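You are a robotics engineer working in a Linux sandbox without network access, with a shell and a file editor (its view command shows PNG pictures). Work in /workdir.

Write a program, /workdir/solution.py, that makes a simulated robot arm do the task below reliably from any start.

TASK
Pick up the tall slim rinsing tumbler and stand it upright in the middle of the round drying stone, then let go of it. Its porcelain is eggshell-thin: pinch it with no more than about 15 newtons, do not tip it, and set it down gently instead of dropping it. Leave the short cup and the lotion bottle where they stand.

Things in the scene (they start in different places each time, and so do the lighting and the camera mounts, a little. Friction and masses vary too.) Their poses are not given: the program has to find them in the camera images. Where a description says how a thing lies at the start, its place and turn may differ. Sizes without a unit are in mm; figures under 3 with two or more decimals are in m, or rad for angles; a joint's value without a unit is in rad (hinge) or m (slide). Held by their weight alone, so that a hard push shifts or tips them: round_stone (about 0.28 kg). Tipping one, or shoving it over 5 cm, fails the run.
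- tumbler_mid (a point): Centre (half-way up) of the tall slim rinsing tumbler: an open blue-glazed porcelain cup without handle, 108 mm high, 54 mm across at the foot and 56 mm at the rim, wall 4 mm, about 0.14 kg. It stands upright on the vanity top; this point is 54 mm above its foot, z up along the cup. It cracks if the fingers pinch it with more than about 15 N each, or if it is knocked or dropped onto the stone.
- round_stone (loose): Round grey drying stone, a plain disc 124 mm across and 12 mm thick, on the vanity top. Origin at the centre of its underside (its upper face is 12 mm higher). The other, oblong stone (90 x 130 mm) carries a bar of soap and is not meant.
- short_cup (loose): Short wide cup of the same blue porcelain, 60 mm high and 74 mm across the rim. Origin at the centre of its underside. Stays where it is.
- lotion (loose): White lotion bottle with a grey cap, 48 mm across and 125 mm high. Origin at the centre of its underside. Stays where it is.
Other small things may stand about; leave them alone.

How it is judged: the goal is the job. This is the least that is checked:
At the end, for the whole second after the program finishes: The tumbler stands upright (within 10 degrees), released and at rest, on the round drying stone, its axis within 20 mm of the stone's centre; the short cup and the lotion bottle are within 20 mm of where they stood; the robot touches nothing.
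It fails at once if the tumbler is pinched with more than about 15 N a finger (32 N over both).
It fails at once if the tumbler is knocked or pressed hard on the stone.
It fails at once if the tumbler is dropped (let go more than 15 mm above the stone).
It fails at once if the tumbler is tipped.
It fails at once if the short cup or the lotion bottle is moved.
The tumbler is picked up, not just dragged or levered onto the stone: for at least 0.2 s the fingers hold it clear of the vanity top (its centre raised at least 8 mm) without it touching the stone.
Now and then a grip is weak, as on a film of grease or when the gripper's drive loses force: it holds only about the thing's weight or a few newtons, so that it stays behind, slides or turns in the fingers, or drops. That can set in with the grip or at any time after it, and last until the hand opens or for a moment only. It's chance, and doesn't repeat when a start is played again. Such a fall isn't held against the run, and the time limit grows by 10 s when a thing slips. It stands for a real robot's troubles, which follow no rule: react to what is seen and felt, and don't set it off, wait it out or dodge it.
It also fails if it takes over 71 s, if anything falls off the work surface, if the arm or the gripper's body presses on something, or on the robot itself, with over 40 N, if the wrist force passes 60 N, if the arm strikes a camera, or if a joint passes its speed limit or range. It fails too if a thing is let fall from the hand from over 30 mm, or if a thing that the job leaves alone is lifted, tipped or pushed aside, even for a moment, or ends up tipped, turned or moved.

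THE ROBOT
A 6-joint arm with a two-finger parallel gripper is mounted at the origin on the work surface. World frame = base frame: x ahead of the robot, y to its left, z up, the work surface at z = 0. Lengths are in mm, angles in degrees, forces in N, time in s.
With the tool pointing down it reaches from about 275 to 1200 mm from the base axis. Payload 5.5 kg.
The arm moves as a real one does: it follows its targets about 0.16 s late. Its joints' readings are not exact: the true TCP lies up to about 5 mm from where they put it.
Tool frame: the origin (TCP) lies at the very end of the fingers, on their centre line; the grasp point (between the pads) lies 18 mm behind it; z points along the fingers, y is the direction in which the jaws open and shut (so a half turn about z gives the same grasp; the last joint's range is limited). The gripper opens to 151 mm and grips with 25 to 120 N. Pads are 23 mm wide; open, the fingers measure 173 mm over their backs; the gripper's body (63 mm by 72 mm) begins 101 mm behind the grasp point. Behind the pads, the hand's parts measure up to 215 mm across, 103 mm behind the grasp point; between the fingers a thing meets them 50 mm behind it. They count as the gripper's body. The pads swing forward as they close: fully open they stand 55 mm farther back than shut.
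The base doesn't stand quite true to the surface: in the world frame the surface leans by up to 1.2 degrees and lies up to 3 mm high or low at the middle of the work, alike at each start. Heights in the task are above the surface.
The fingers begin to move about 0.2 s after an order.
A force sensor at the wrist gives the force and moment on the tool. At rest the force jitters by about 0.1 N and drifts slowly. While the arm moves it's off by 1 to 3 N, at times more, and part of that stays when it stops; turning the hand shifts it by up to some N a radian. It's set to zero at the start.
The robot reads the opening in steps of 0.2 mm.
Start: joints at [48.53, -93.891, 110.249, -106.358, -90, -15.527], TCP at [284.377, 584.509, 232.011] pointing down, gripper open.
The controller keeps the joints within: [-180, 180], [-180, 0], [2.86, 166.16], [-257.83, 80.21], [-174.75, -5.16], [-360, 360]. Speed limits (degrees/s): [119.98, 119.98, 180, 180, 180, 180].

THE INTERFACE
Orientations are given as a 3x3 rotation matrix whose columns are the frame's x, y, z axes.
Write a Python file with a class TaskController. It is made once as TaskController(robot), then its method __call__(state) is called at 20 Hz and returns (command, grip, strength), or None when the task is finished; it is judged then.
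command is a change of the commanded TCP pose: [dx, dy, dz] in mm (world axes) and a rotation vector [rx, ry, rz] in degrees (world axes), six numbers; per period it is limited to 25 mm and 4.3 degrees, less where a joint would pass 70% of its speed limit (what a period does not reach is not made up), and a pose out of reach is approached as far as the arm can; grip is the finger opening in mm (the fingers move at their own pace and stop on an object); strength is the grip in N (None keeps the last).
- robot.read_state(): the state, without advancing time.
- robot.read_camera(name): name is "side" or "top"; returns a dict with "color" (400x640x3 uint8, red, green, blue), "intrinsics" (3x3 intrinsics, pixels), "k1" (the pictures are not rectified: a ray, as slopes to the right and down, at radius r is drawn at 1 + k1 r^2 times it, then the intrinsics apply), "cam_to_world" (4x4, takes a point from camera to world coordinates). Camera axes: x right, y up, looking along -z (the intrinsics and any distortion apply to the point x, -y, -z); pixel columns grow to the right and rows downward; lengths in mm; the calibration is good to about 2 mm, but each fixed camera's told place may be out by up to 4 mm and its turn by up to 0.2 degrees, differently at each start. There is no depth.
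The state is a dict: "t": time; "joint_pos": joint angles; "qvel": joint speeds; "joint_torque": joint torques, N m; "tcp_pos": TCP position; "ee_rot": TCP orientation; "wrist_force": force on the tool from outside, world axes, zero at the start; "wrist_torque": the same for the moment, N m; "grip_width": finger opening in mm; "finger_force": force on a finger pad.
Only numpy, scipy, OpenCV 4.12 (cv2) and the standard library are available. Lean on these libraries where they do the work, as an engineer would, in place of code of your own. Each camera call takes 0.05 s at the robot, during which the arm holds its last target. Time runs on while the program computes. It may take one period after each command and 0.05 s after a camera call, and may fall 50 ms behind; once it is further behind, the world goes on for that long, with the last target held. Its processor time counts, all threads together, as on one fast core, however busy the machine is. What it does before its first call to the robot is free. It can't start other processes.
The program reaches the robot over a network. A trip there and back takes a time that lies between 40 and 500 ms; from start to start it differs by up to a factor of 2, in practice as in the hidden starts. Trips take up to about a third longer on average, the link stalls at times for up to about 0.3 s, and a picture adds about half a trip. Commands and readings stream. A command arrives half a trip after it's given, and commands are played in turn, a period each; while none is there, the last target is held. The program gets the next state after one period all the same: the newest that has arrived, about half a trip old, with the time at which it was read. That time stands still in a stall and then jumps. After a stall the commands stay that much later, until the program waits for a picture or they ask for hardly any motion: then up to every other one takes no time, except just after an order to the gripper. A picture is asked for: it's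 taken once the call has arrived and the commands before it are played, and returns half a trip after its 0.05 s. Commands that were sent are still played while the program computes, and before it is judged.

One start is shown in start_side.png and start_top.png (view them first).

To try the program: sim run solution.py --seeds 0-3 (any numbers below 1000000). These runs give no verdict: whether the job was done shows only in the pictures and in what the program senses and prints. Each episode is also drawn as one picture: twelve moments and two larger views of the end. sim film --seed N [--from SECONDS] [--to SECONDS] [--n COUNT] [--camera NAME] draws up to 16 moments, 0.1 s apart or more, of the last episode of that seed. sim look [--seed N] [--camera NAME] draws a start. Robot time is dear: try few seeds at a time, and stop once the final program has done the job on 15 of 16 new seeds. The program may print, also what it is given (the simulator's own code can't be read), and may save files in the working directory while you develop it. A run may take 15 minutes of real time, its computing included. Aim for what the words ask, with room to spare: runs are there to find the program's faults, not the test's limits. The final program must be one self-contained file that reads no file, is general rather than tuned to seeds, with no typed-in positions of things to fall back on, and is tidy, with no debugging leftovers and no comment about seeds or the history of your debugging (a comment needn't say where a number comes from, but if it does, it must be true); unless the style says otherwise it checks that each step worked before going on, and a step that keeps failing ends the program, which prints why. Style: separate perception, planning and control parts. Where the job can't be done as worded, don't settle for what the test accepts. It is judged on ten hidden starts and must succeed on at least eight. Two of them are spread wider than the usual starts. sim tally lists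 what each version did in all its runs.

View /workdir/start_side.png

View /workdir/start_top.png

```bash
cd /workdir; ls -la; sim --help; sim run --help; sim look --help; sim film --help; nproc; python3 -c "import cv2,scipy,numpy;print(cv2.__version__,scipy.__version__,numpy.__version__)"
```

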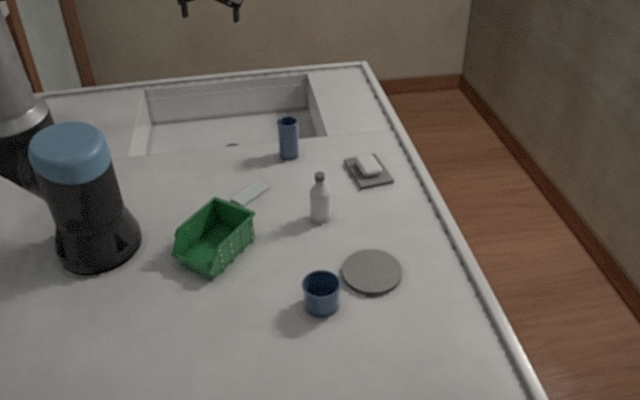

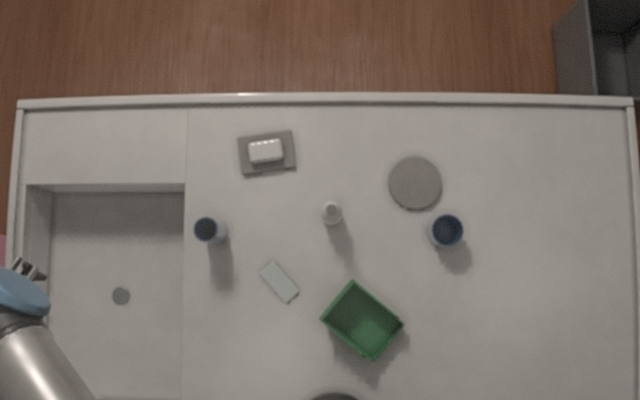

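```text
total 604
drwxr-xr-x  3 agent agent   4096 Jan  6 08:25 .
drwxr-xr-x 23 root  root    4096 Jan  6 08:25 ..
drwxr-xr-x  2 agent agent   4096 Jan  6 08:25 pics
-rw-r--r--  1 agent agent 325140 Jan  1  1970 start_side.png
-rw-r--r--  1 agent agent 277886 Jan  1  1970 start_top.png
usage: sim [-h] {run,look,film,tally} ...

positional arguments:
  {run,look,film,tally}

options:
  -h, --help            show this help message and exit
usage: sim run [-h] [--seeds SEEDS] [--film] program

positional arguments:
  program

options:
  -h, --help     show this help message and exit
  --seeds SEEDS
  --film
usage: sim look [-h] [--seed SEED] [--camera CAMERA]

options:
  -h, --help       show this help message and exit
  --seed SEED
  --camera CAMERA
usage: sim film [-h] [--seed SEED] [--from START] [--to STOP] [--n N]
                [--camera CAMERA]

options:
  -h, --help       show this help message and exit
  --seed SEED
  --from START
  --to STOP
  --n N
  --camera CAMERA
4
4.12.0 1.16.1 2.3.5
```

```bash
cd /workdir; mkdir -p dev; cat > dev/cap.py <<'E'
import pickle,time,os,numpy as np
class TaskController:
    def __init__(s,r):
        s.r=r
    def __call__(s,st):
        d={'st':st}
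        for n in('top','side'):
            d[n]=s.r.read_camera(n)
            print(s.r.read_state()['t'])
        np.set_printoptions(suppress=True,precision=4)
        print(st)
        for n in('top','side'): print({k:v for k,v in d[n].items() if k!='color'})
        pickle.dump(d,open('/workdir/dev/cap_%d.pkl'%time.time_ns(),'wb'))
        return None
E
time sim run dev/cap.py --seeds 0-1; ls dev pics; sim look --seed 2; sim look --seed 3 --camera top; sim tally
```

```text
seed 0: ran (1.9 s)
  peaks (forces smoothed over 0.04 s; joint_speed as a share of its limit): {'wrist_N': 0.05, 'joint_speed': 0.0}
  printed:
    0.1917
    0.5167
    {'t': 0.0, 'joint_pos': array([  48.528 ,  -93.8914,  110.2515, -106.3576,  -90.0002,  -15.5311]), 'qvel': array([ 0.0055, -0.0151, -0.0589,  0.0015, -0.0822,  0.0053]), 'joint_torque': array([  0.263 , -41.2873, -46.9761,  -4.5286,  -0.0066,   0.0178]), 'tcp_pos': array([284.3703, 584.4764, 231.9847]), 'ee_rot': array([[ 0.4374,  0.8992, -0.    ],
           [ 0.8992, -0.4374, -0.    ],
           [-0.    , -0.    , -1.    ]]), 'wrist_force': array([0., 0., 0.]), 'wrist_torque': array([-0.0001, -0.0008,  0.0005]), 'finger_force': 0.0, 'grip_width': 150.822}
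    {'intrinsics': array([[522.0236,   0.    , 322.9515],
           [  0.    , 522.0236, 210.106 ],
           [  0.    ,   0.    ,   1.    ]]), 'k1': -0.13839876051942154, 'cam_to_world': array([[  -0.0059,    0.9882,   -0.153 ,  356.3404],
           [  -1.    ,   -0.0068,   -0.0052,   -8.0804],
           [  -0.0062,    0.153 ,    0.9882, 1187.1203],
           [   0.    ,    0.    ,    0.    ,    1.    ]])}
    {'intrinsics': array([[545.4457,   0.    , 324.5639],
           [  0.    , 545.4457, 188.9604],
           [  0.    ,   0.    ,   1.    ]]), 'k1': -0.12607605012008555, 'cam_to_world': array([[   0.9824,    0.1037,   -0.1554,  346.7094],
           [  -0.1864,    0.5944,   -0.7823, -944.8308],
           [   0.0112,    0.7975,    0.6033,  787.7655],
           [   0.    ,    0.    ,    0.    ,    1.    ]])}
seed 1: ran (1.97 s)
  peaks (forces smoothed over 0.04 s; joint_speed as a share of its limit): {'wrist_N': 0.05, 'joint_speed': 0.0}
  printed:
    0.25
    0.55
    {'t': 0.0, 'joint_pos': array([  48.5299,  -93.8897,  110.2489, -106.3594,  -89.9996,  -15.5262]), 'qvel': array([-0.0183,  0.0018, -0.0539,  0.0144, -0.0158,  0.0354]), 'joint_torque': array([  0.2726, -41.3453, -46.9542,  -4.522 ,   0.0423,   0.0413]), 'tcp_pos': array([284.3749, 584.5176, 232.    ]), 'ee_rot': array([[ 0.4375,  0.8992, -0.    ],
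           [ 0.8992, -0.4375,  0.    ],
           [ 0.    , -0.    , -1.    ]]), 'wrist_force': array([0., 0., 0.]), 'wrist_torque': array([0.0096, 0.0064, 0.0036]), 'finger_force': 0.0, 'grip_width': 150.822}
    {'intrinsics': array([[522.0236,   0.    , 322.9515],
           [  0.    , 522.0236, 210.106 ],
           [  0.    ,   0.    ,   1.    ]]), 'k1': -0.13839876051942154, 'cam_to_world': array([[  -0.02  ,    0.9867,   -0.1616,  341.2067],
           [  -0.9997,   -0.0215,   -0.0075,    1.5529],
           [  -0.0108,    0.1614,    0.9868, 1209.7794],
           [   0.    ,    0.    ,    0.    ,    1.    ]])}
    {'intrinsics': array([[545.4457,   0.    , 324.5639],
           [  0.    , 545.4457, 188.9604],
           [  0.    ,   0.    ,   1.    ]]), 'k1': -0.12607605012008555, 'cam_to_world': array([[   0.9782,    0.1412,   -0.1523,  346.1567],
           [  -0.2068,    0.5961,   -0.7758, -930.4098],
           [  -0.0187,    0.7904,    0.6123,  802.059 ],
           [   0.    ,    0.    ,    0.    ,    1.    ]])}
2 run
dev:
cap.py
cap_1799223946005956771.pkl
cap_1799223946040757389.pkl

pics:
picture: /workdir/pics/look_1.png
picture: /workdir/pics/look_2.png
version 1, dev/cap.py: 2 runs, on seeds 0-1; peak wrist force 0 N, highest fall 0 mm, largest shift of a thing to be left alone 0 mm
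The program as it stands hasn't run.

real	0m2.369s
user	0m0.023s
sys	0m0.011s
```

```bash
cd /workdir; sed -i '/print/d' dev/cap.py; i=0; for f in dev/cap_1*.pkl; do mv $f dev/s$i.pkl; i=$((i+1)); done
for s in $(seq 2 15); do sim run dev/cap.py --seeds $s >/dev/null; mv dev/cap_1*.pkl dev/s$s.pkl; done
cat > dev/mont.py <<'E'
import pickle,cv2,numpy as np
for n in('top','side'):
  for k in range(2):
    ims=[pickle.load(open(f'dev/s{i}.pkl','rb'))[n]['color'][...,::-1] for i in range(8*k,8*k+8)]
    cv2.imwrite(f'dev/m_{n}{k}.png',np.vstack([np.hstack(ims[j:j+2]) for j in range(0,8,2)]))
E
python3 dev/mont.py
```

View /workdir/dev/m_top0.png

View /workdir/dev/m_side0.png

View /workdir/dev/m_top1.png

View /workdir/dev/m_side1.png

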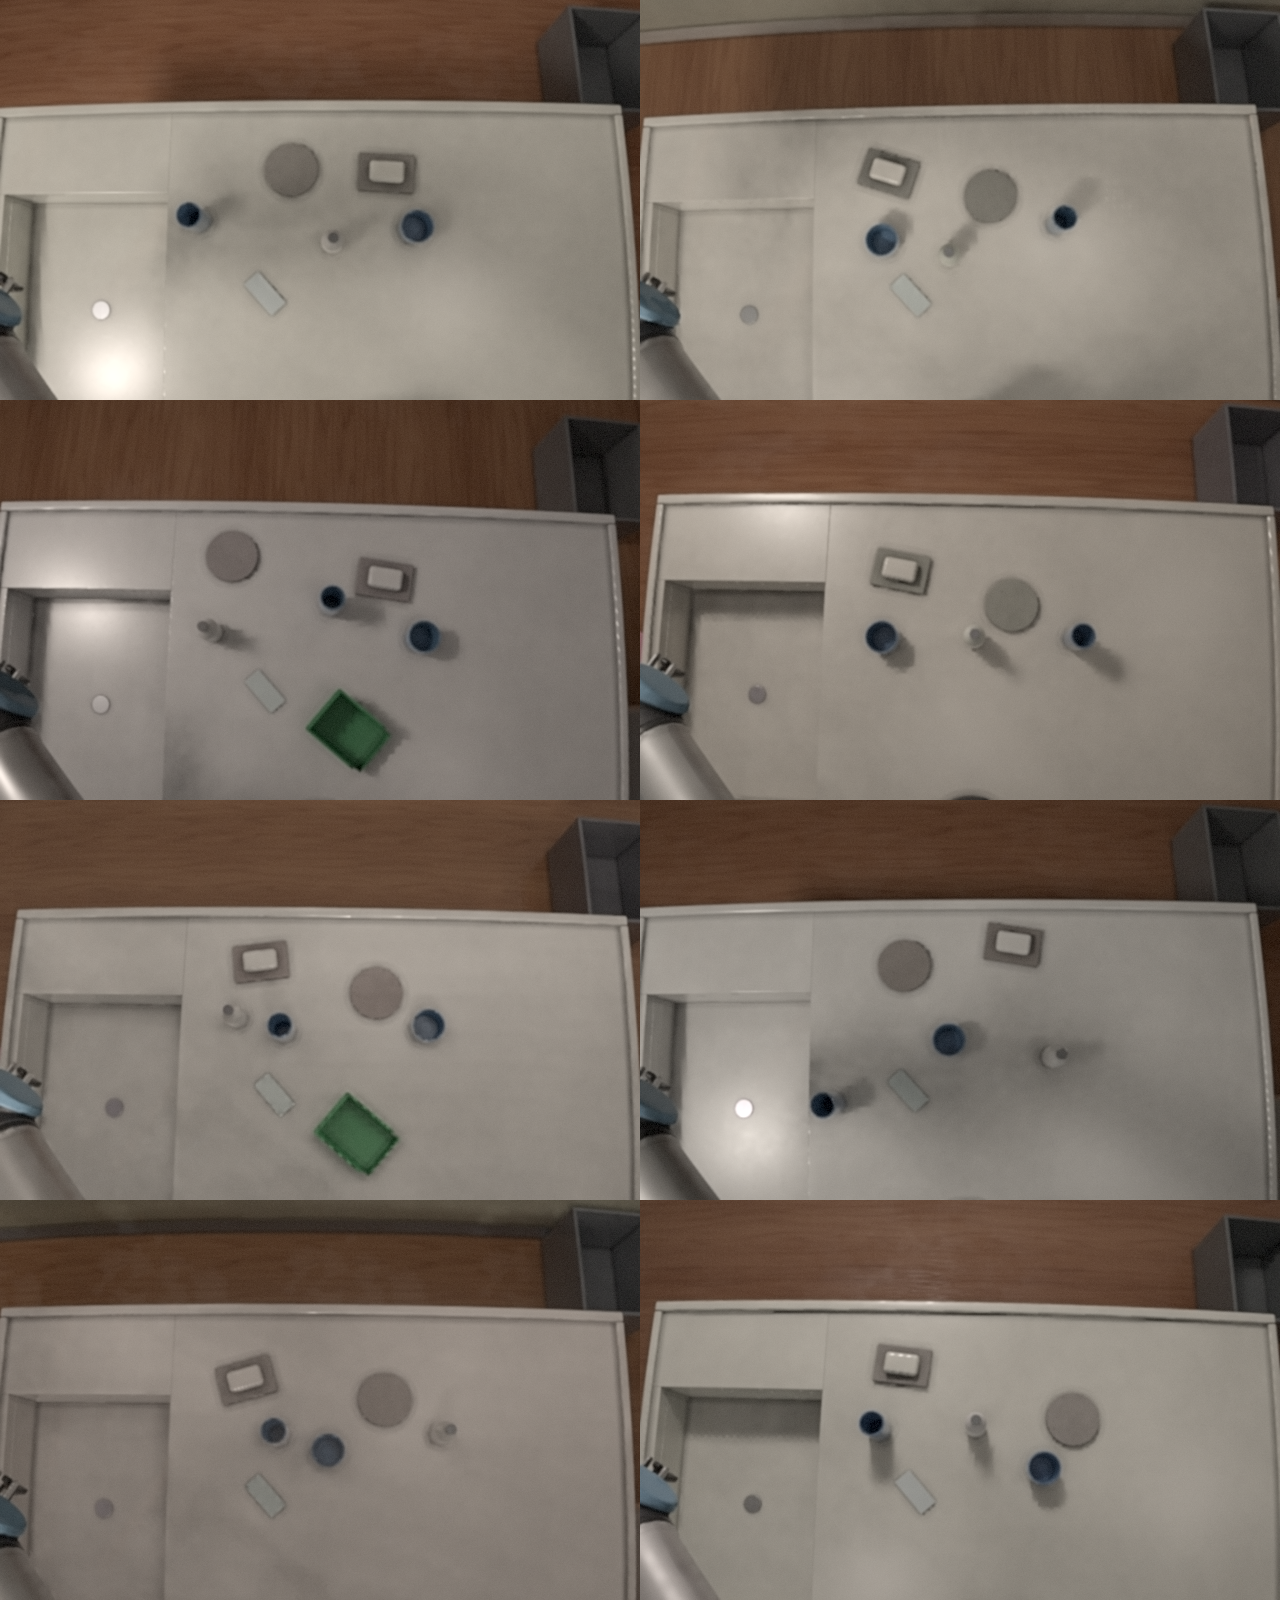

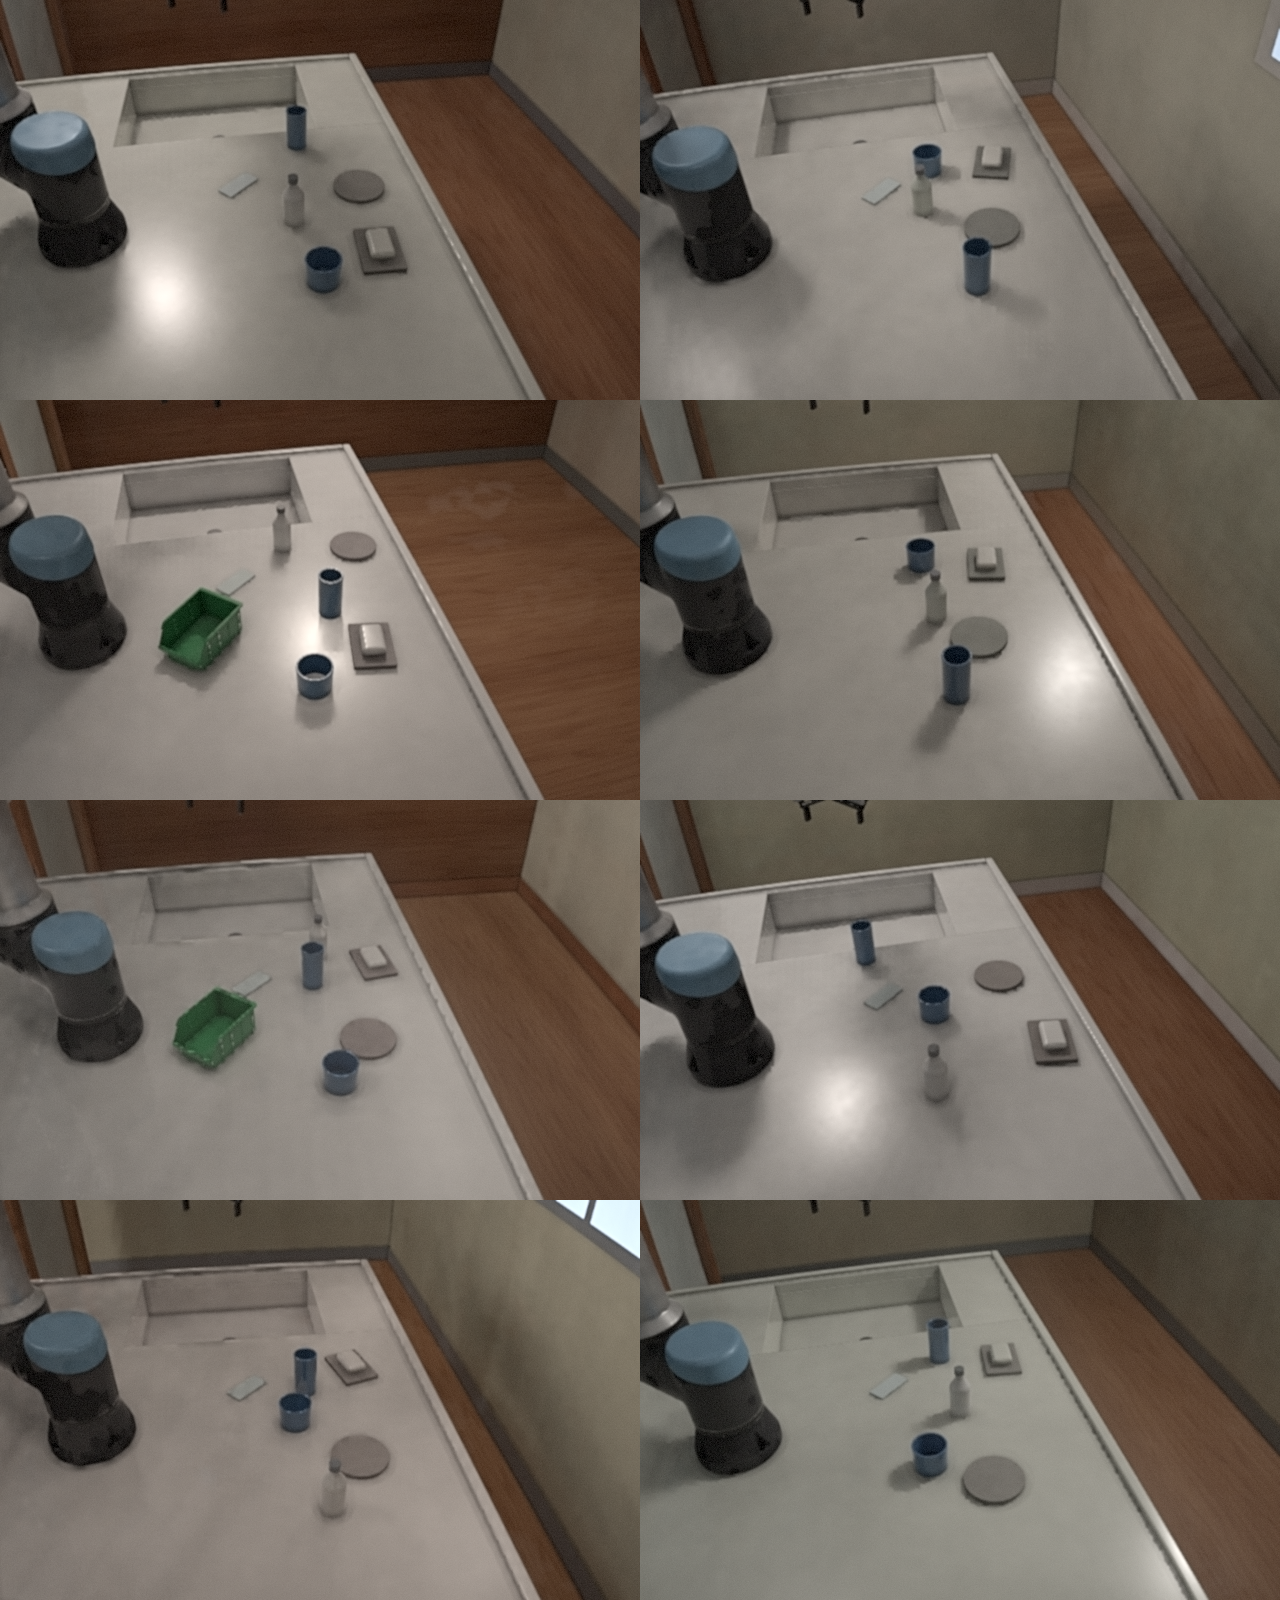

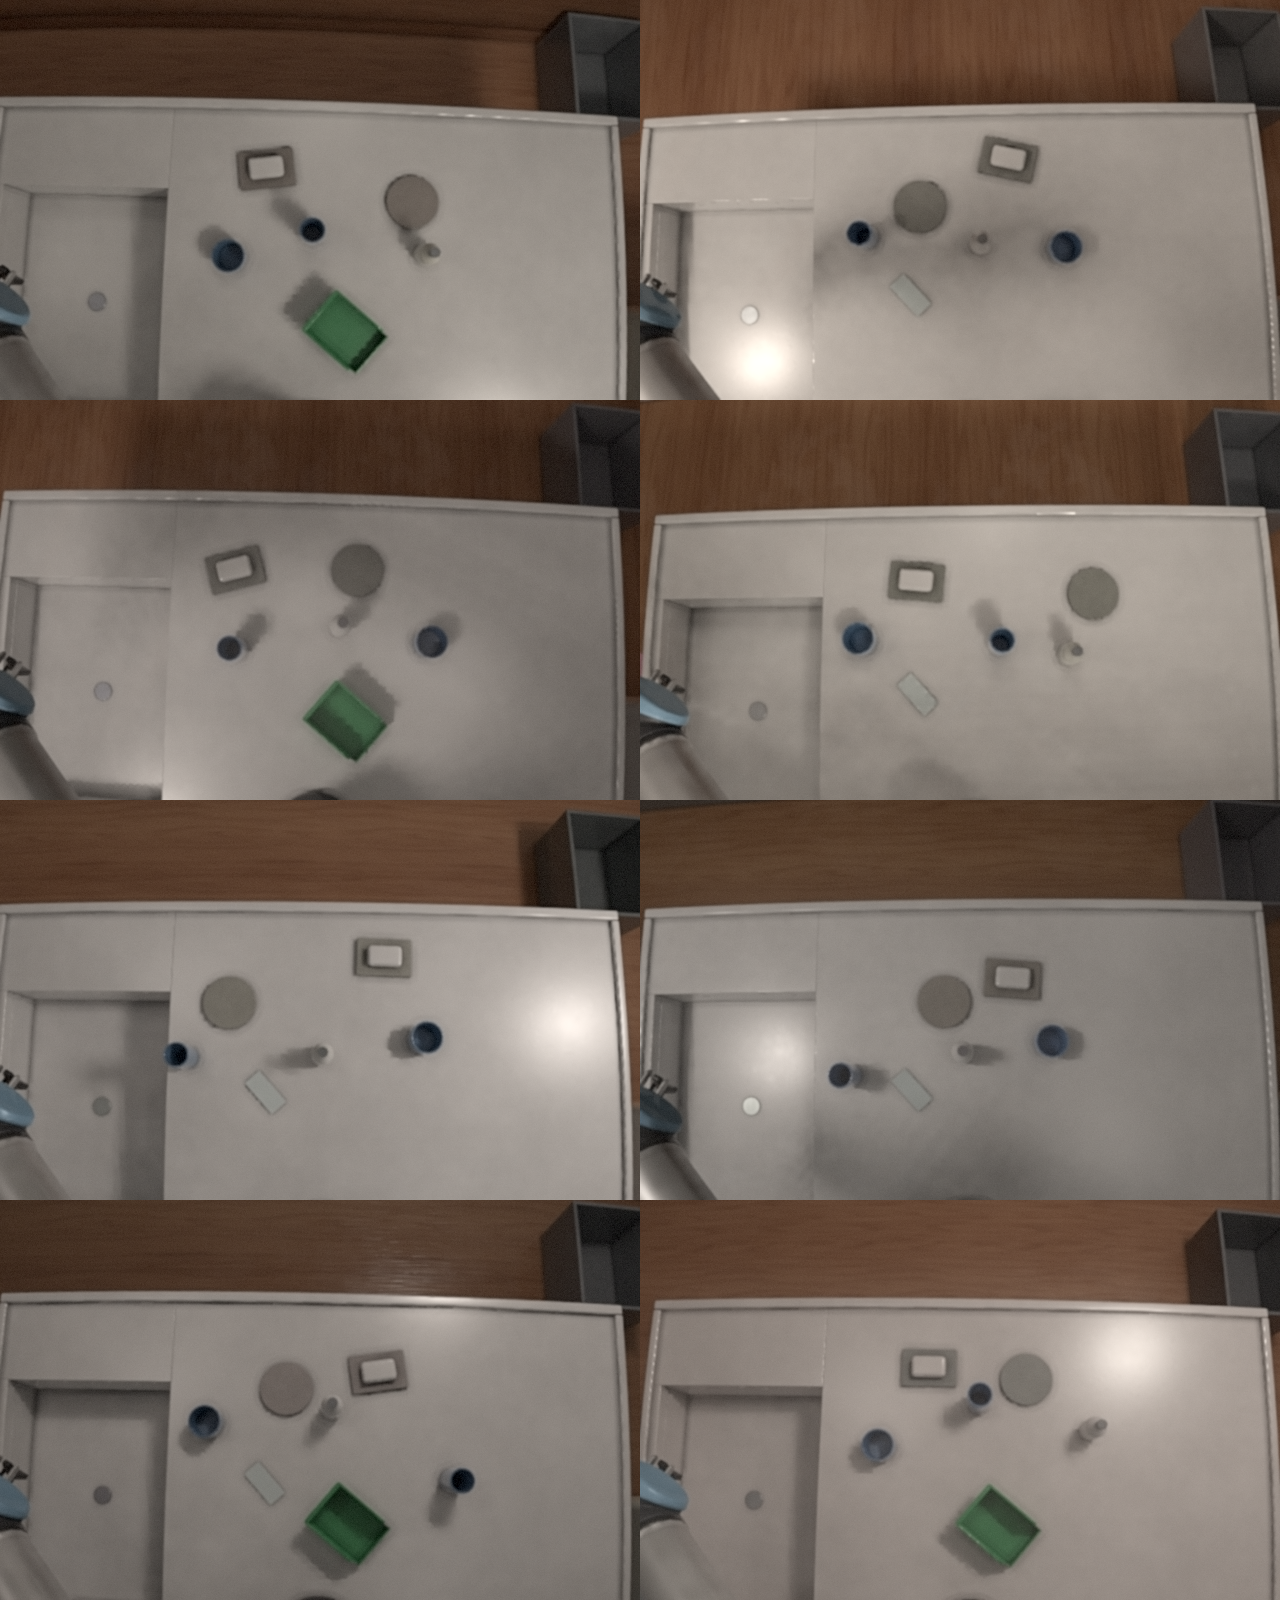

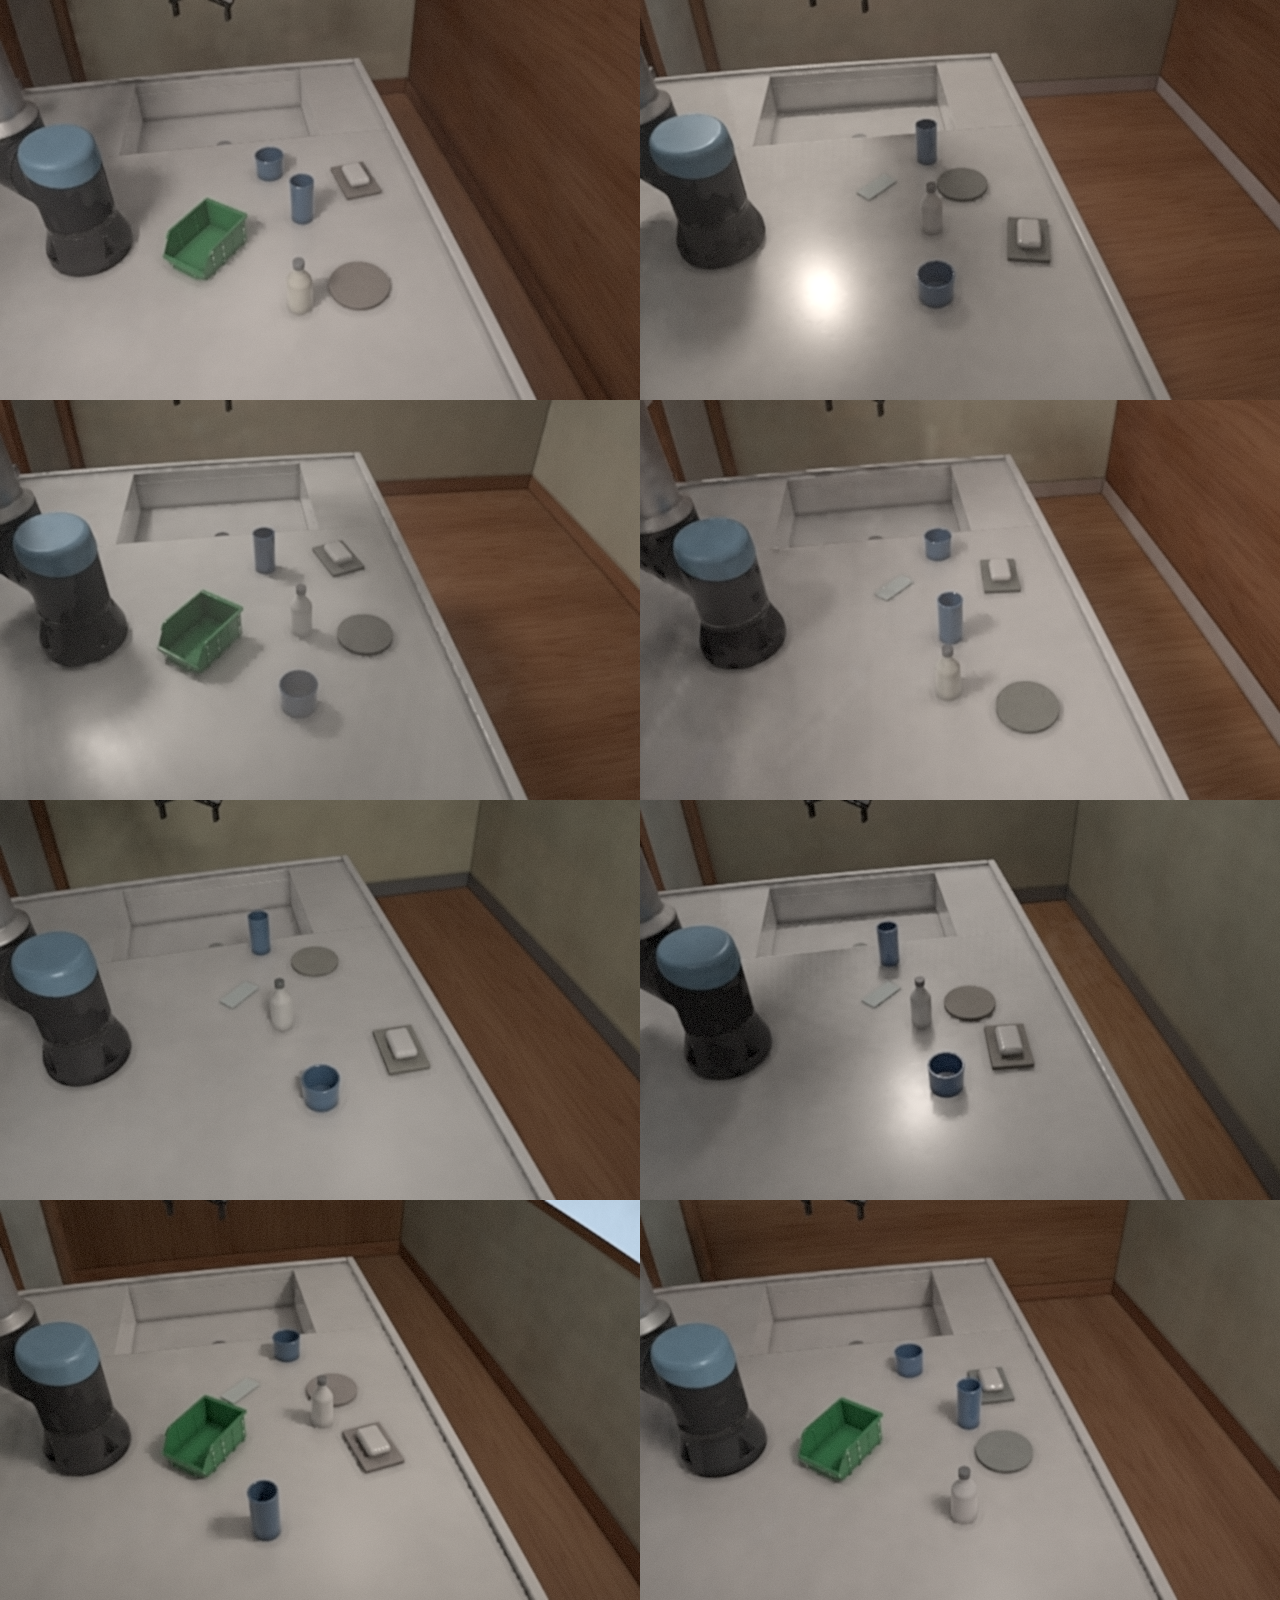

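```bash
cd /workdir; cat > dev/z.py <<'E'
import pickle,cv2,numpy as np
L=[(0,'top',190,216),(6,'top',274,232),(10,'top',230,248),(12,'top',178,254),(14,'top',460,280),(0,'side',296,128),(6,'side',305,175),(10,'side',264,150),(2,'side',330,193),(4,'side',313,160),(14,'top',300,195),(6,'top',420,215),(1,'top',320,230),(14,'side',325,195),(1,'side',285,180)]
o=[]
for s,n,x,y in L:
    im=pickle.load(open(f'dev/s{s}.pkl','rb'))[n]['color'][...,::-1]
    o.append(cv2.resize(im[y-40:y+40,x-40:x+40],None,fx=4,fy=4,interpolation=cv2.INTER_CUBIC))
cv2.imwrite('dev/z.png',np.vstack([np.hstack(o[i:i+5]) for i in (0,5,10)]))
E
python3 dev/z.py
```

View /workdir/dev/z.png

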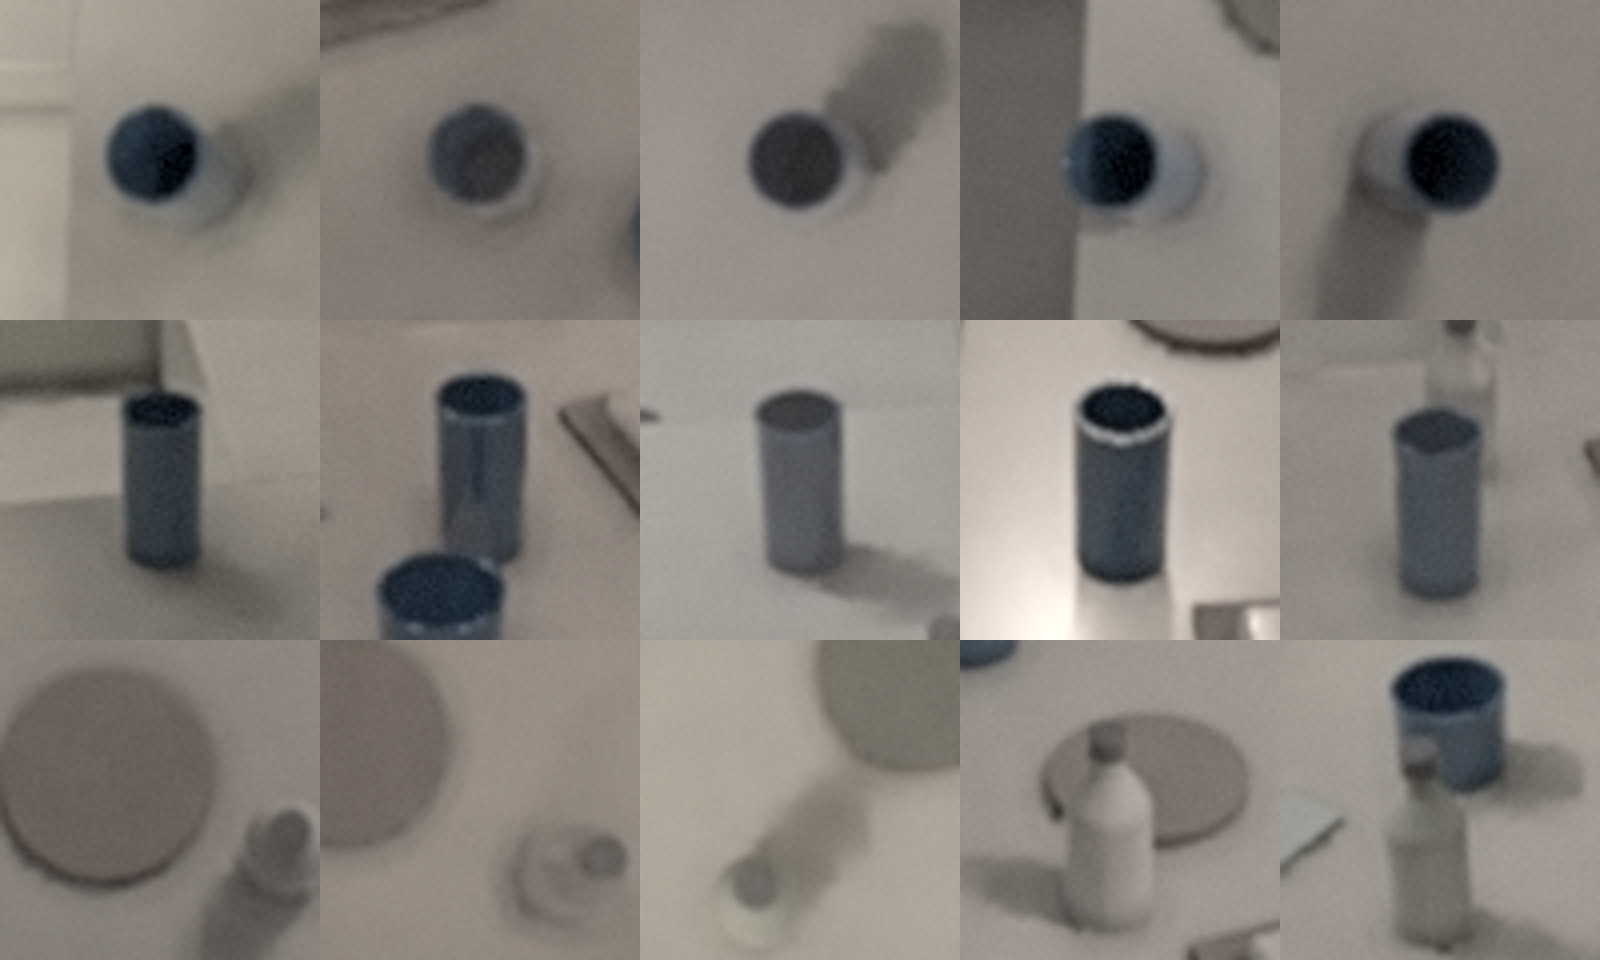

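```bash
cd /workdir; cat > dev/perc.py <<'E'
from dataclasses import dataclass

import cv2
import numpy as np
from scipy import ndimage, optimize, sparse
from scipy.sparse.csgraph import dijkstra
from scipy.spatial.transform import Rotation

UP = np.array([0.0, 0.0, 1.0])


class Failure(Exception):
    """A step cannot be completed; the message says why."""


# ----------------------------------------------------------------------------
# Perception
# ----------------------------------------------------------------------------

@dataclass(frozen=True)
class Shape:
    """An upright round thing: a tapered body and, for the bottle, a cap above it."""
    name: str
    foot_radius: float
    top_radius: float
    height: float
    dark: bool = True
    cap_radius: float = 0.0
    cap_height: float = 0.0

    @property
    def crown(self):
        """Radius and height of the circle that is seen from above."""
        if self.cap_radius:
            return self.cap_radius, self.cap_height
        return self.top_radius, self.height


TUMBLER = Shape("tumbler", 27.0, 28.0, 108.0)
STONE = Shape("round stone", 62.0, 62.0, 12.0)
CUP = Shape("short cup", 35.0, 37.0, 60.0)
LOTION = Shape("lotion bottle", 24.0, 24.0, 75.0, dark=False, cap_radius=11.0, cap_height=125.0)

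# The part of the surface that is searched and planned over, as a grid indexed [x, y].
CELL = 2.0
GRID_X = np.arange(150.0, 900.0, CELL)
GRID_Y = np.arange(-560.0, 560.0, CELL)
GRID = np.stack(np.meshgrid(GRID_X, GRID_Y, indexing="ij"), axis=-1)


class View:
    """One camera picture with its geometry and its brightness gradient."""

    EDGE_FLOOR = 0.02  # log-brightness slope per pixel that counts as a faint edge

    def __init__(self, frame):
        self.intrinsics = np.asarray(frame["intrinsics"], float)
        self.k1 = float(frame["k1"])
        pose = np.asarray(frame["cam_to_world"], float)
        self.axes = pose[:3, :3] * [1.0, -1.0, -1.0]
        self.origin = pose[:3, 3]
        self.log_color = np.log(frame["color"].astype(np.float32) + 12.0)
        self.log_grey = cv2.GaussianBlur(self.log_color @ np.float32([0.6, 0.3, 0.1]), (0, 0), 0.8)
        self.gradient = image_gradient(self.log_grey)

    def project(self, points):
        local = (points - self.origin) @ self.axes
        slopes = local[..., :2] / local[..., 2:]
        slopes = slopes * (1.0 + self.k1 * np.sum(slopes ** 2, axis=-1, keepdims=True))
        return slopes * np.diag(self.intrinsics)[:2] + self.intrinsics[:2, 2]

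    def plan_view(self, image, height):
        """`image` resampled onto the grid at the given height."""
        pixels = self.project(np.dstack([GRID, np.full(GRID.shape[:2], height)]))
        return sample(image, pixels)

    def outline(self, shape, foot):
        """Pixels and outward normals of the edges that `shape` shows when standing at `foot`."""
        angles = np.linspace(0.0, 2.0 * np.pi, 40, endpoint=False)
        radial = np.stack([np.cos(angles), np.sin(angles), 0.0 * angles], axis=1)
        to_camera = self.origin - foot
        facing = radial @ to_camera > shape.foot_radius
        from_above = to_camera[2] > 2.0 * np.hypot(*to_camera[:2])
        rings = []
        if shape.cap_radius:
            rings.append((shape.cap_radius, shape.cap_height, radial if from_above else radial[~facing][::3]))
        else:
            rings.append((shape.top_radius, shape.height, radial if from_above else radial[~facing]))
        if not from_above:
            rings.append((shape.foot_radius, 0.0, radial[facing]))
        points = [foot + radius * out + height * UP for radius, height, out in rings]
        outward = [out for _, _, out in rings]
        along = [np.cross(UP, out) for out in outward]
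        if not from_above:
            across = unit(np.cross(UP, to_camera))
            walls = [(shape.foot_radius, 0.0, shape.top_radius, shape.height)]
            if shape.cap_radius:
                walls.append((shape.cap_radius, shape.cap_height - 15.0, shape.cap_radius, shape.cap_height))
            for r0, z0, r1, z1 in walls:
                share = np.linspace(0.0, 1.0, int((z1 - z0) / 6.0) + 2)[1:-1, None]
                for side in (across, -across):
                    points.append(foot + (r0 + share * (r1 - r0)) * side + (z0 + share * (z1 - z0)) * UP)
                    outward.append(np.tile(side, (len(share), 1)))
                    along.append(np.tile(UP, (len(share), 1)))
        points, outward, along = map(np.vstack, (points, outward, along))
        pixels = self.project(points)
        normals = unit(self.project(points + along) - pixels)[:, ::-1] * [1.0, -1.0]
        normals *= np.sign(np.sum(normals * (self.project(points + outward) - pixels), axis=1))[:, None]
        return pixels, normals

    def match(self, shape, foot, reach):
        """Best fit of the outline within `reach` mm across the line of sight: (foot, score 0..1)."""
        for half_range, steps in ((reach, int(reach / 1.5)), (2.0, 6)):
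            sight = unit(foot - self.origin)
            right = unit(np.cross(self.axes[:, 1], sight))
            offsets = np.linspace(-half_range, half_range, 2 * steps + 1)
            a, b = (g.reshape(-1, 1) for g in np.meshgrid(offsets, offsets))
            trials = foot + a * right + b * np.cross(sight, right)
            middle = 0.5 * shape.crown[1] * UP
            shifts = self.project(trials + middle) - self.project(foot + middle)
            pixels, normals = self.outline(shape, foot)
            gradient = sample(self.gradient, pixels + shifts[:, None])
            slope = np.sum(gradient * normals, axis=-1)
            if not shape.dark:
                slope = np.abs(slope)
            agreement = slope / np.sqrt(np.sum(gradient ** 2, axis=-1) + self.EDGE_FLOOR ** 2)
            scores = np.mean(np.maximum(agreement, 0.0) ** 3, axis=1)
            sharpness = np.mean(np.sqrt(np.maximum(slope, 0.0)) * agreement ** 2, axis=1)
            best = np.argmax(scores if half_range == reach else sharpness)
            foot = trials[best]
        return foot, float(scores[best])


def unit(v):
    return v / np.linalg.norm(v, axis=-1, keepdims=True)


def sample(image, pixels):
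    return cv2.remap(image, pixels.astype(np.float32), None, cv2.INTER_LINEAR, borderMode=cv2.BORDER_REPLICATE)


def image_gradient(image):
    """Slopes along columns and along rows, per pixel."""
    return np.dstack([cv2.Sobel(image, cv2.CV_32F, *order, scale=0.125) for order in ((1, 0), (0, 1))])


def circle_candidates(top, shape, count):
    """Places where the top view shows a dark disc the size of the shape's crown."""
    radius, height = shape.crown
    gradient = image_gradient(top.plan_view(top.log_grey, height))
    direction = gradient / np.sqrt(np.sum(gradient ** 2, axis=-1, keepdims=True) + top.EDGE_FLOOR ** 2)
    span = np.arange(-int(radius / CELL) - 3, int(radius / CELL) + 4) * CELL
    offsets = np.dstack(np.meshgrid(span, span))
    distance = np.linalg.norm(offsets, axis=-1, keepdims=True)
    template = np.exp(-0.5 * ((distance - radius) / 1.5) ** 2) * offsets / np.maximum(distance, 1.0)
    response = sum(cv2.filter2D(direction[..., i], -1, template[..., i]) for i in range(2))
    peaks = np.argwhere(response == ndimage.maximum_filter(response, 11))
    peaks = peaks[np.argsort(-response[tuple(peaks.T)])[:count]]
    return [np.append(GRID[i, j], 0.0) for i, j in peaks]


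def triangulate(sightings):
    """The point nearest to the lines of sight given as (view, point on the line)."""
    matrix, target = np.zeros((3, 3)), np.zeros(3)
    for view, point in sightings:
        sight = unit(point - view.origin)
        across = np.eye(3) - np.outer(sight, sight)
        matrix += across
        target += across @ point
    return np.linalg.solve(matrix, target)


def locate(top, side, shape, taken=()):
    """Foot of `shape` in the world, from the candidate that both views agree on best."""
    fits = []
    for guess in circle_candidates(top, shape, 25 if shape.cap_radius else 6):
        if any(np.hypot(*(guess - foot)[:2]) < other.foot_radius for other, foot in taken):
            continue
        above, top_score = top.match(shape, guess, 4.0)
        beside, side_score = side.match(shape, above, 20.0)
        fits.append((np.sqrt(top_score * side_score), top_score, side_score, triangulate([(top, above), (side, beside)]),above,beside))
    fits.sort(key=lambda f:-f[0])
    return fits
E
cat > dev/t.py <<'E'
import sys,pickle,time;sys.path.insert(0,'dev')
from perc import *
np.set_printoptions(suppress=True,precision=1)
rows=[];P=[]
for s in range(16):
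    d=pickle.load(open(f'dev/s{s}.pkl','rb'));t0=time.process_time()
    top,side=View(d['top']),View(d['side']);taken=[];cr=[]
    for sh in(STONE,TUMBLER,CUP,LOTION):
        f=locate(top,side,sh,taken);b=f[0];taken.append((sh,b[3]))
        sec=[g for g in f if np.linalg.norm(g[3]-b[3])>25]
        print(s,sh.name[:6],'%.2f %.2f %.2f | %.2f'%(*b[:3],sec[0][0] if sec else 0),b[3],'gap %.1f'%(np.dot(b[4]-b[5],unit(np.cross(b[4]-top.origin,b[5]-side.origin)))))
        P.append([s,sh.height,*b[3]])
        for v,n,p in((top,'top',b[4]),(side,'side',b[5])):
            px,_=v.outline(sh,p);c=px.mean(0).astype(int)-35
            im=cv2.resize(d[n]['color'][c[1]:c[1]+70,c[0]:c[0]+70,::-1],(210,210),interpolation=cv2.INTER_CUBIC)
            for q in px: cv2.circle(im,tuple(np.round((q-c+.5)*3-.5).astype(int)),1,(0,255,255),-1)
            cr.append(im)
    rows.append(np.hstack(cr))
print(time.process_time()-t0)
cv2.imwrite('dev/z.png',np.vstack(rows[:8]));cv2.imwrite('dev/z2.png',np.vstack(rows[8:]))
P=np.array(P)
for h in (12,108,60,75):
    Q=P[P[:,1]==h];A=np.c_[np.ones(len(Q)),Q[:,2]-550,Q[:,3]];c=np.linalg.lstsq(A,Q[:,4],rcond=None)[0];print(h,c*[1,1000,1000],np.std(A@c-Q[:,4]))
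E
python3 dev/t.py
```

View /workdir/dev/z.png

```text
0 round  0.78 0.67 0.92 | 0.38 [632.7  69.6  -2. ] gap 2.7
0 tumble 0.94 0.96 0.91 | 0.69 [515.2 284.4  -5.2] gap 5.6
0 short  0.93 0.95 0.91 | 0.41 [ 494.3 -209.2   -8.4] gap 4.6
0 lotion 0.83 0.93 0.75 | 0.54 [463.6 -22.3  -6.6] gap 3.3
1 round  0.76 0.74 0.77 | 0.40 [575.7 -55.1 -12.6] gap -3.8
1 tumble 0.93 0.96 0.90 | 0.61 [ 506.2 -211.   -16.2] gap -3.4
1 short  0.90 0.92 0.88 | 0.53 [471.2 196.2 -14.4] gap -3.4
1 lotion 0.74 0.71 0.76 | 0.57 [436.8  42.4 -12.9] gap -2.9
2 round  0.83 0.74 0.94 | 0.45 [664.5 213.    4.2] gap 0.8
2 tumble 0.93 0.93 0.93 | 0.64 [553.9 -20.   -4.3] gap 3.1
2 short  0.91 0.89 0.94 | 0.59 [ 477.7 -230.7   -3.9] gap 2.1
2 lotion 0.79 0.72 0.86 | 0.64 [484.  254.7  -8.6] gap 2.6
3 round  0.67 0.58 0.77 | 0.41 [530.7 -91.4  -2.1] gap -3.4
3 tumble 0.89 0.93 0.86 | 0.67 [ 456.8 -235.6   -8.2] gap 0.9
3 short  0.85 0.77 0.93 | 0.50 [450.2 207.   -6.9] gap 0.9
3 lotion 0.68 0.58 0.81 | 0.52 [455.1  -2.7  -7.4] gap -1.2
4 round  0.77 0.79 0.76 | 0.42 [ 585.7 -105.8   -5.1] gap -2.7
4 tumble 0.94 0.95 0.93 | 0.56 [493.4 109.7  -4.1] gap 0.8
4 short  0.87 0.91 0.83 | 0.38 [ 504.7 -221.4   -8.3] gap -0.4
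4 lotion 0.65 0.92 0.46 | 0.52 [521.4 218.1  -0.6] gap 0.1
5 round  0.87 0.84 0.91 | 0.39 [636.7 134.7   2.7] gap -1.3
5 tumble 0.91 0.91 0.90 | 0.68 [317.  303.7  -5.4] gap 1.7
5 short  0.95 0.95 0.95 | 0.45 [456.9  33.4  -3.3] gap 0.1
5 lotion 0.76 0.90 0.65 | 0.61 [ 418.4 -201.7   -7.6] gap -1.4
6 round  0.69 0.62 0.78 | 0.36 [ 570.2 -143.8   -1.7] gap -4.4
6 tumble 0.87 0.95 0.80 | 0.54 [486.8 101.3  -1.1] gap -3.4
6 short  0.92 0.93 0.91 | 0.32 [448.8 -14.4  -3.9] gap -2.5
6 lotion 0.68 0.78 0.58 | 0.44 [ 490.8 -271.3   -5.4] gap -1.9
7 round  0.79 0.73 0.85 | 0.40 [ 517.7 -229.4   -3.5] gap -0.9
7 tumble 0.90 0.94 0.85 | 0.72 [487.  216.1  -2.2] gap 2.5
7 short  0.87 0.84 0.90 | 0.47 [ 404.5 -159.1   -3.5] gap 3.4
7 lotion 0.76 0.80 0.72 | 0.53 [495.4  -6.6  -3. ] gap 1.3
8 round  0.78 0.75 0.80 | 0.39 [ 565.  -213.7  -13.1] gap 0.9
8 tumble 0.90 0.94 0.87 | 0.64 [481.2  16.1  -8.6] gap 2.6
8 short  0.92 0.93 0.90 | 0.59 [423.9 201.4  -8.1] gap 3.5
8 lotion 0.54 0.55 0.52 | 0.52 [ 442.7 -233.   -25.4] gap 6.4
9 round  0.85 0.84 0.86 | 0.39 [553.3 104.8   0.8] gap 7.6
9 tumble 0.94 0.95 0.93 | 0.74 [481.9 230.   -1.5] gap 9.8
9 short  0.92 0.95 0.89 | 0.45 [ 446.2 -224.    -6.3] gap 7.5
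9 lotion 0.77 0.89 0.67 | 0.61 [462.2 -34.7  -3.5] gap 8.2
10 round  0.86 0.82 0.90 | 0.37 [611.3 -84.7   4.2] gap -0.2
10 tumble 0.93 0.94 0.92 | 0.53 [416.5 192.6   4.3] gap 2.1
10 short  0.89 0.96 0.83 | 0.40 [ 445.1 -251.    -0.5] gap 1.2
10 lotion 0.72 0.79 0.65 | 0.56 [477.2 -47.9   1.7] gap 2.0
11 round  0.89 0.89 0.89 | 0.37 [ 577.8 -286.3   -5.5] gap -6.1
11 tumble 0.89 0.93 0.85 | 0.61 [459.5 -64.5  -1.2] gap -4.0
11 short  0.94 0.95 0.92 | 0.49 [470.3 258.4   1.4] gap -3.5
11 lotion 0.62 0.86 0.45 | 0.52 [ 432.7 -222.    -5. ] gap -4.1
12 round  0.81 0.71 0.91 | 0.38 [550.1 223.1  -3.3] gap 4.8
12 tumble 0.89 0.84 0.95 | 0.70 [422.  314.7  -2. ] gap 7.5
12 short  0.79 0.77 0.81 | 0.47 [ 468.6 -232.4   -3.8] gap 5.5
12 lotion 0.69 0.78 0.60 | 0.44 [430.5   2.4  -6.1] gap 5.7
13 round  0.86 0.79 0.93 | 0.36 [550.7  51.5  -0.5] gap 4.0
13 tumble 0.87 0.82 0.92 | 0.67 [380.1 275.1  -4.9] gap 4.6
13 short  0.91 0.87 0.95 | 0.68 [ 453.2 -188.8   -6.7] gap 5.1
13 lotion 0.82 0.78 0.85 | 0.61 [430.   11.2  -5.5] gap 5.1
14 round  0.67 0.60 0.74 | 0.46 [562.2  89.5 -10.5] gap -4.5
14 tumble 0.93 0.95 0.90 | 0.64 [ 360.2 -300.1  -12.5] gap -0.6
14 short  0.88 0.86 0.89 | 0.44 [480.6 267.9  -8.9] gap 0.3
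14 lotion 0.63 0.63 0.63 | 0.55 [519.5 -18.2 -10.5] gap -2.5
15 round  0.84 0.81 0.88 | 0.41 [ 599.7 -121.3   -9.1] gap -1.0
15 tumble 0.82 0.90 0.75 | 0.56 [546.9 -13.4  -6.3] gap 0.9
15 short  0.81 0.75 0.87 | 0.39 [437.8 215.   -6.4] gap 1.1
15 lotion 0.64 0.68 0.60 | 0.54 [ 481.9 -271.3  -12.9] gap -0.9
0.3147576000000001
12 [-4.3 33.7 11.6] 4.673508739110936
108 [-5.5  7.6 15.9] 3.560257000223059
60 [ -9.6 -41.2  -4.5] 3.348773951865228
75 [-4.2 31.2 11.5] 5.545980303007754
```

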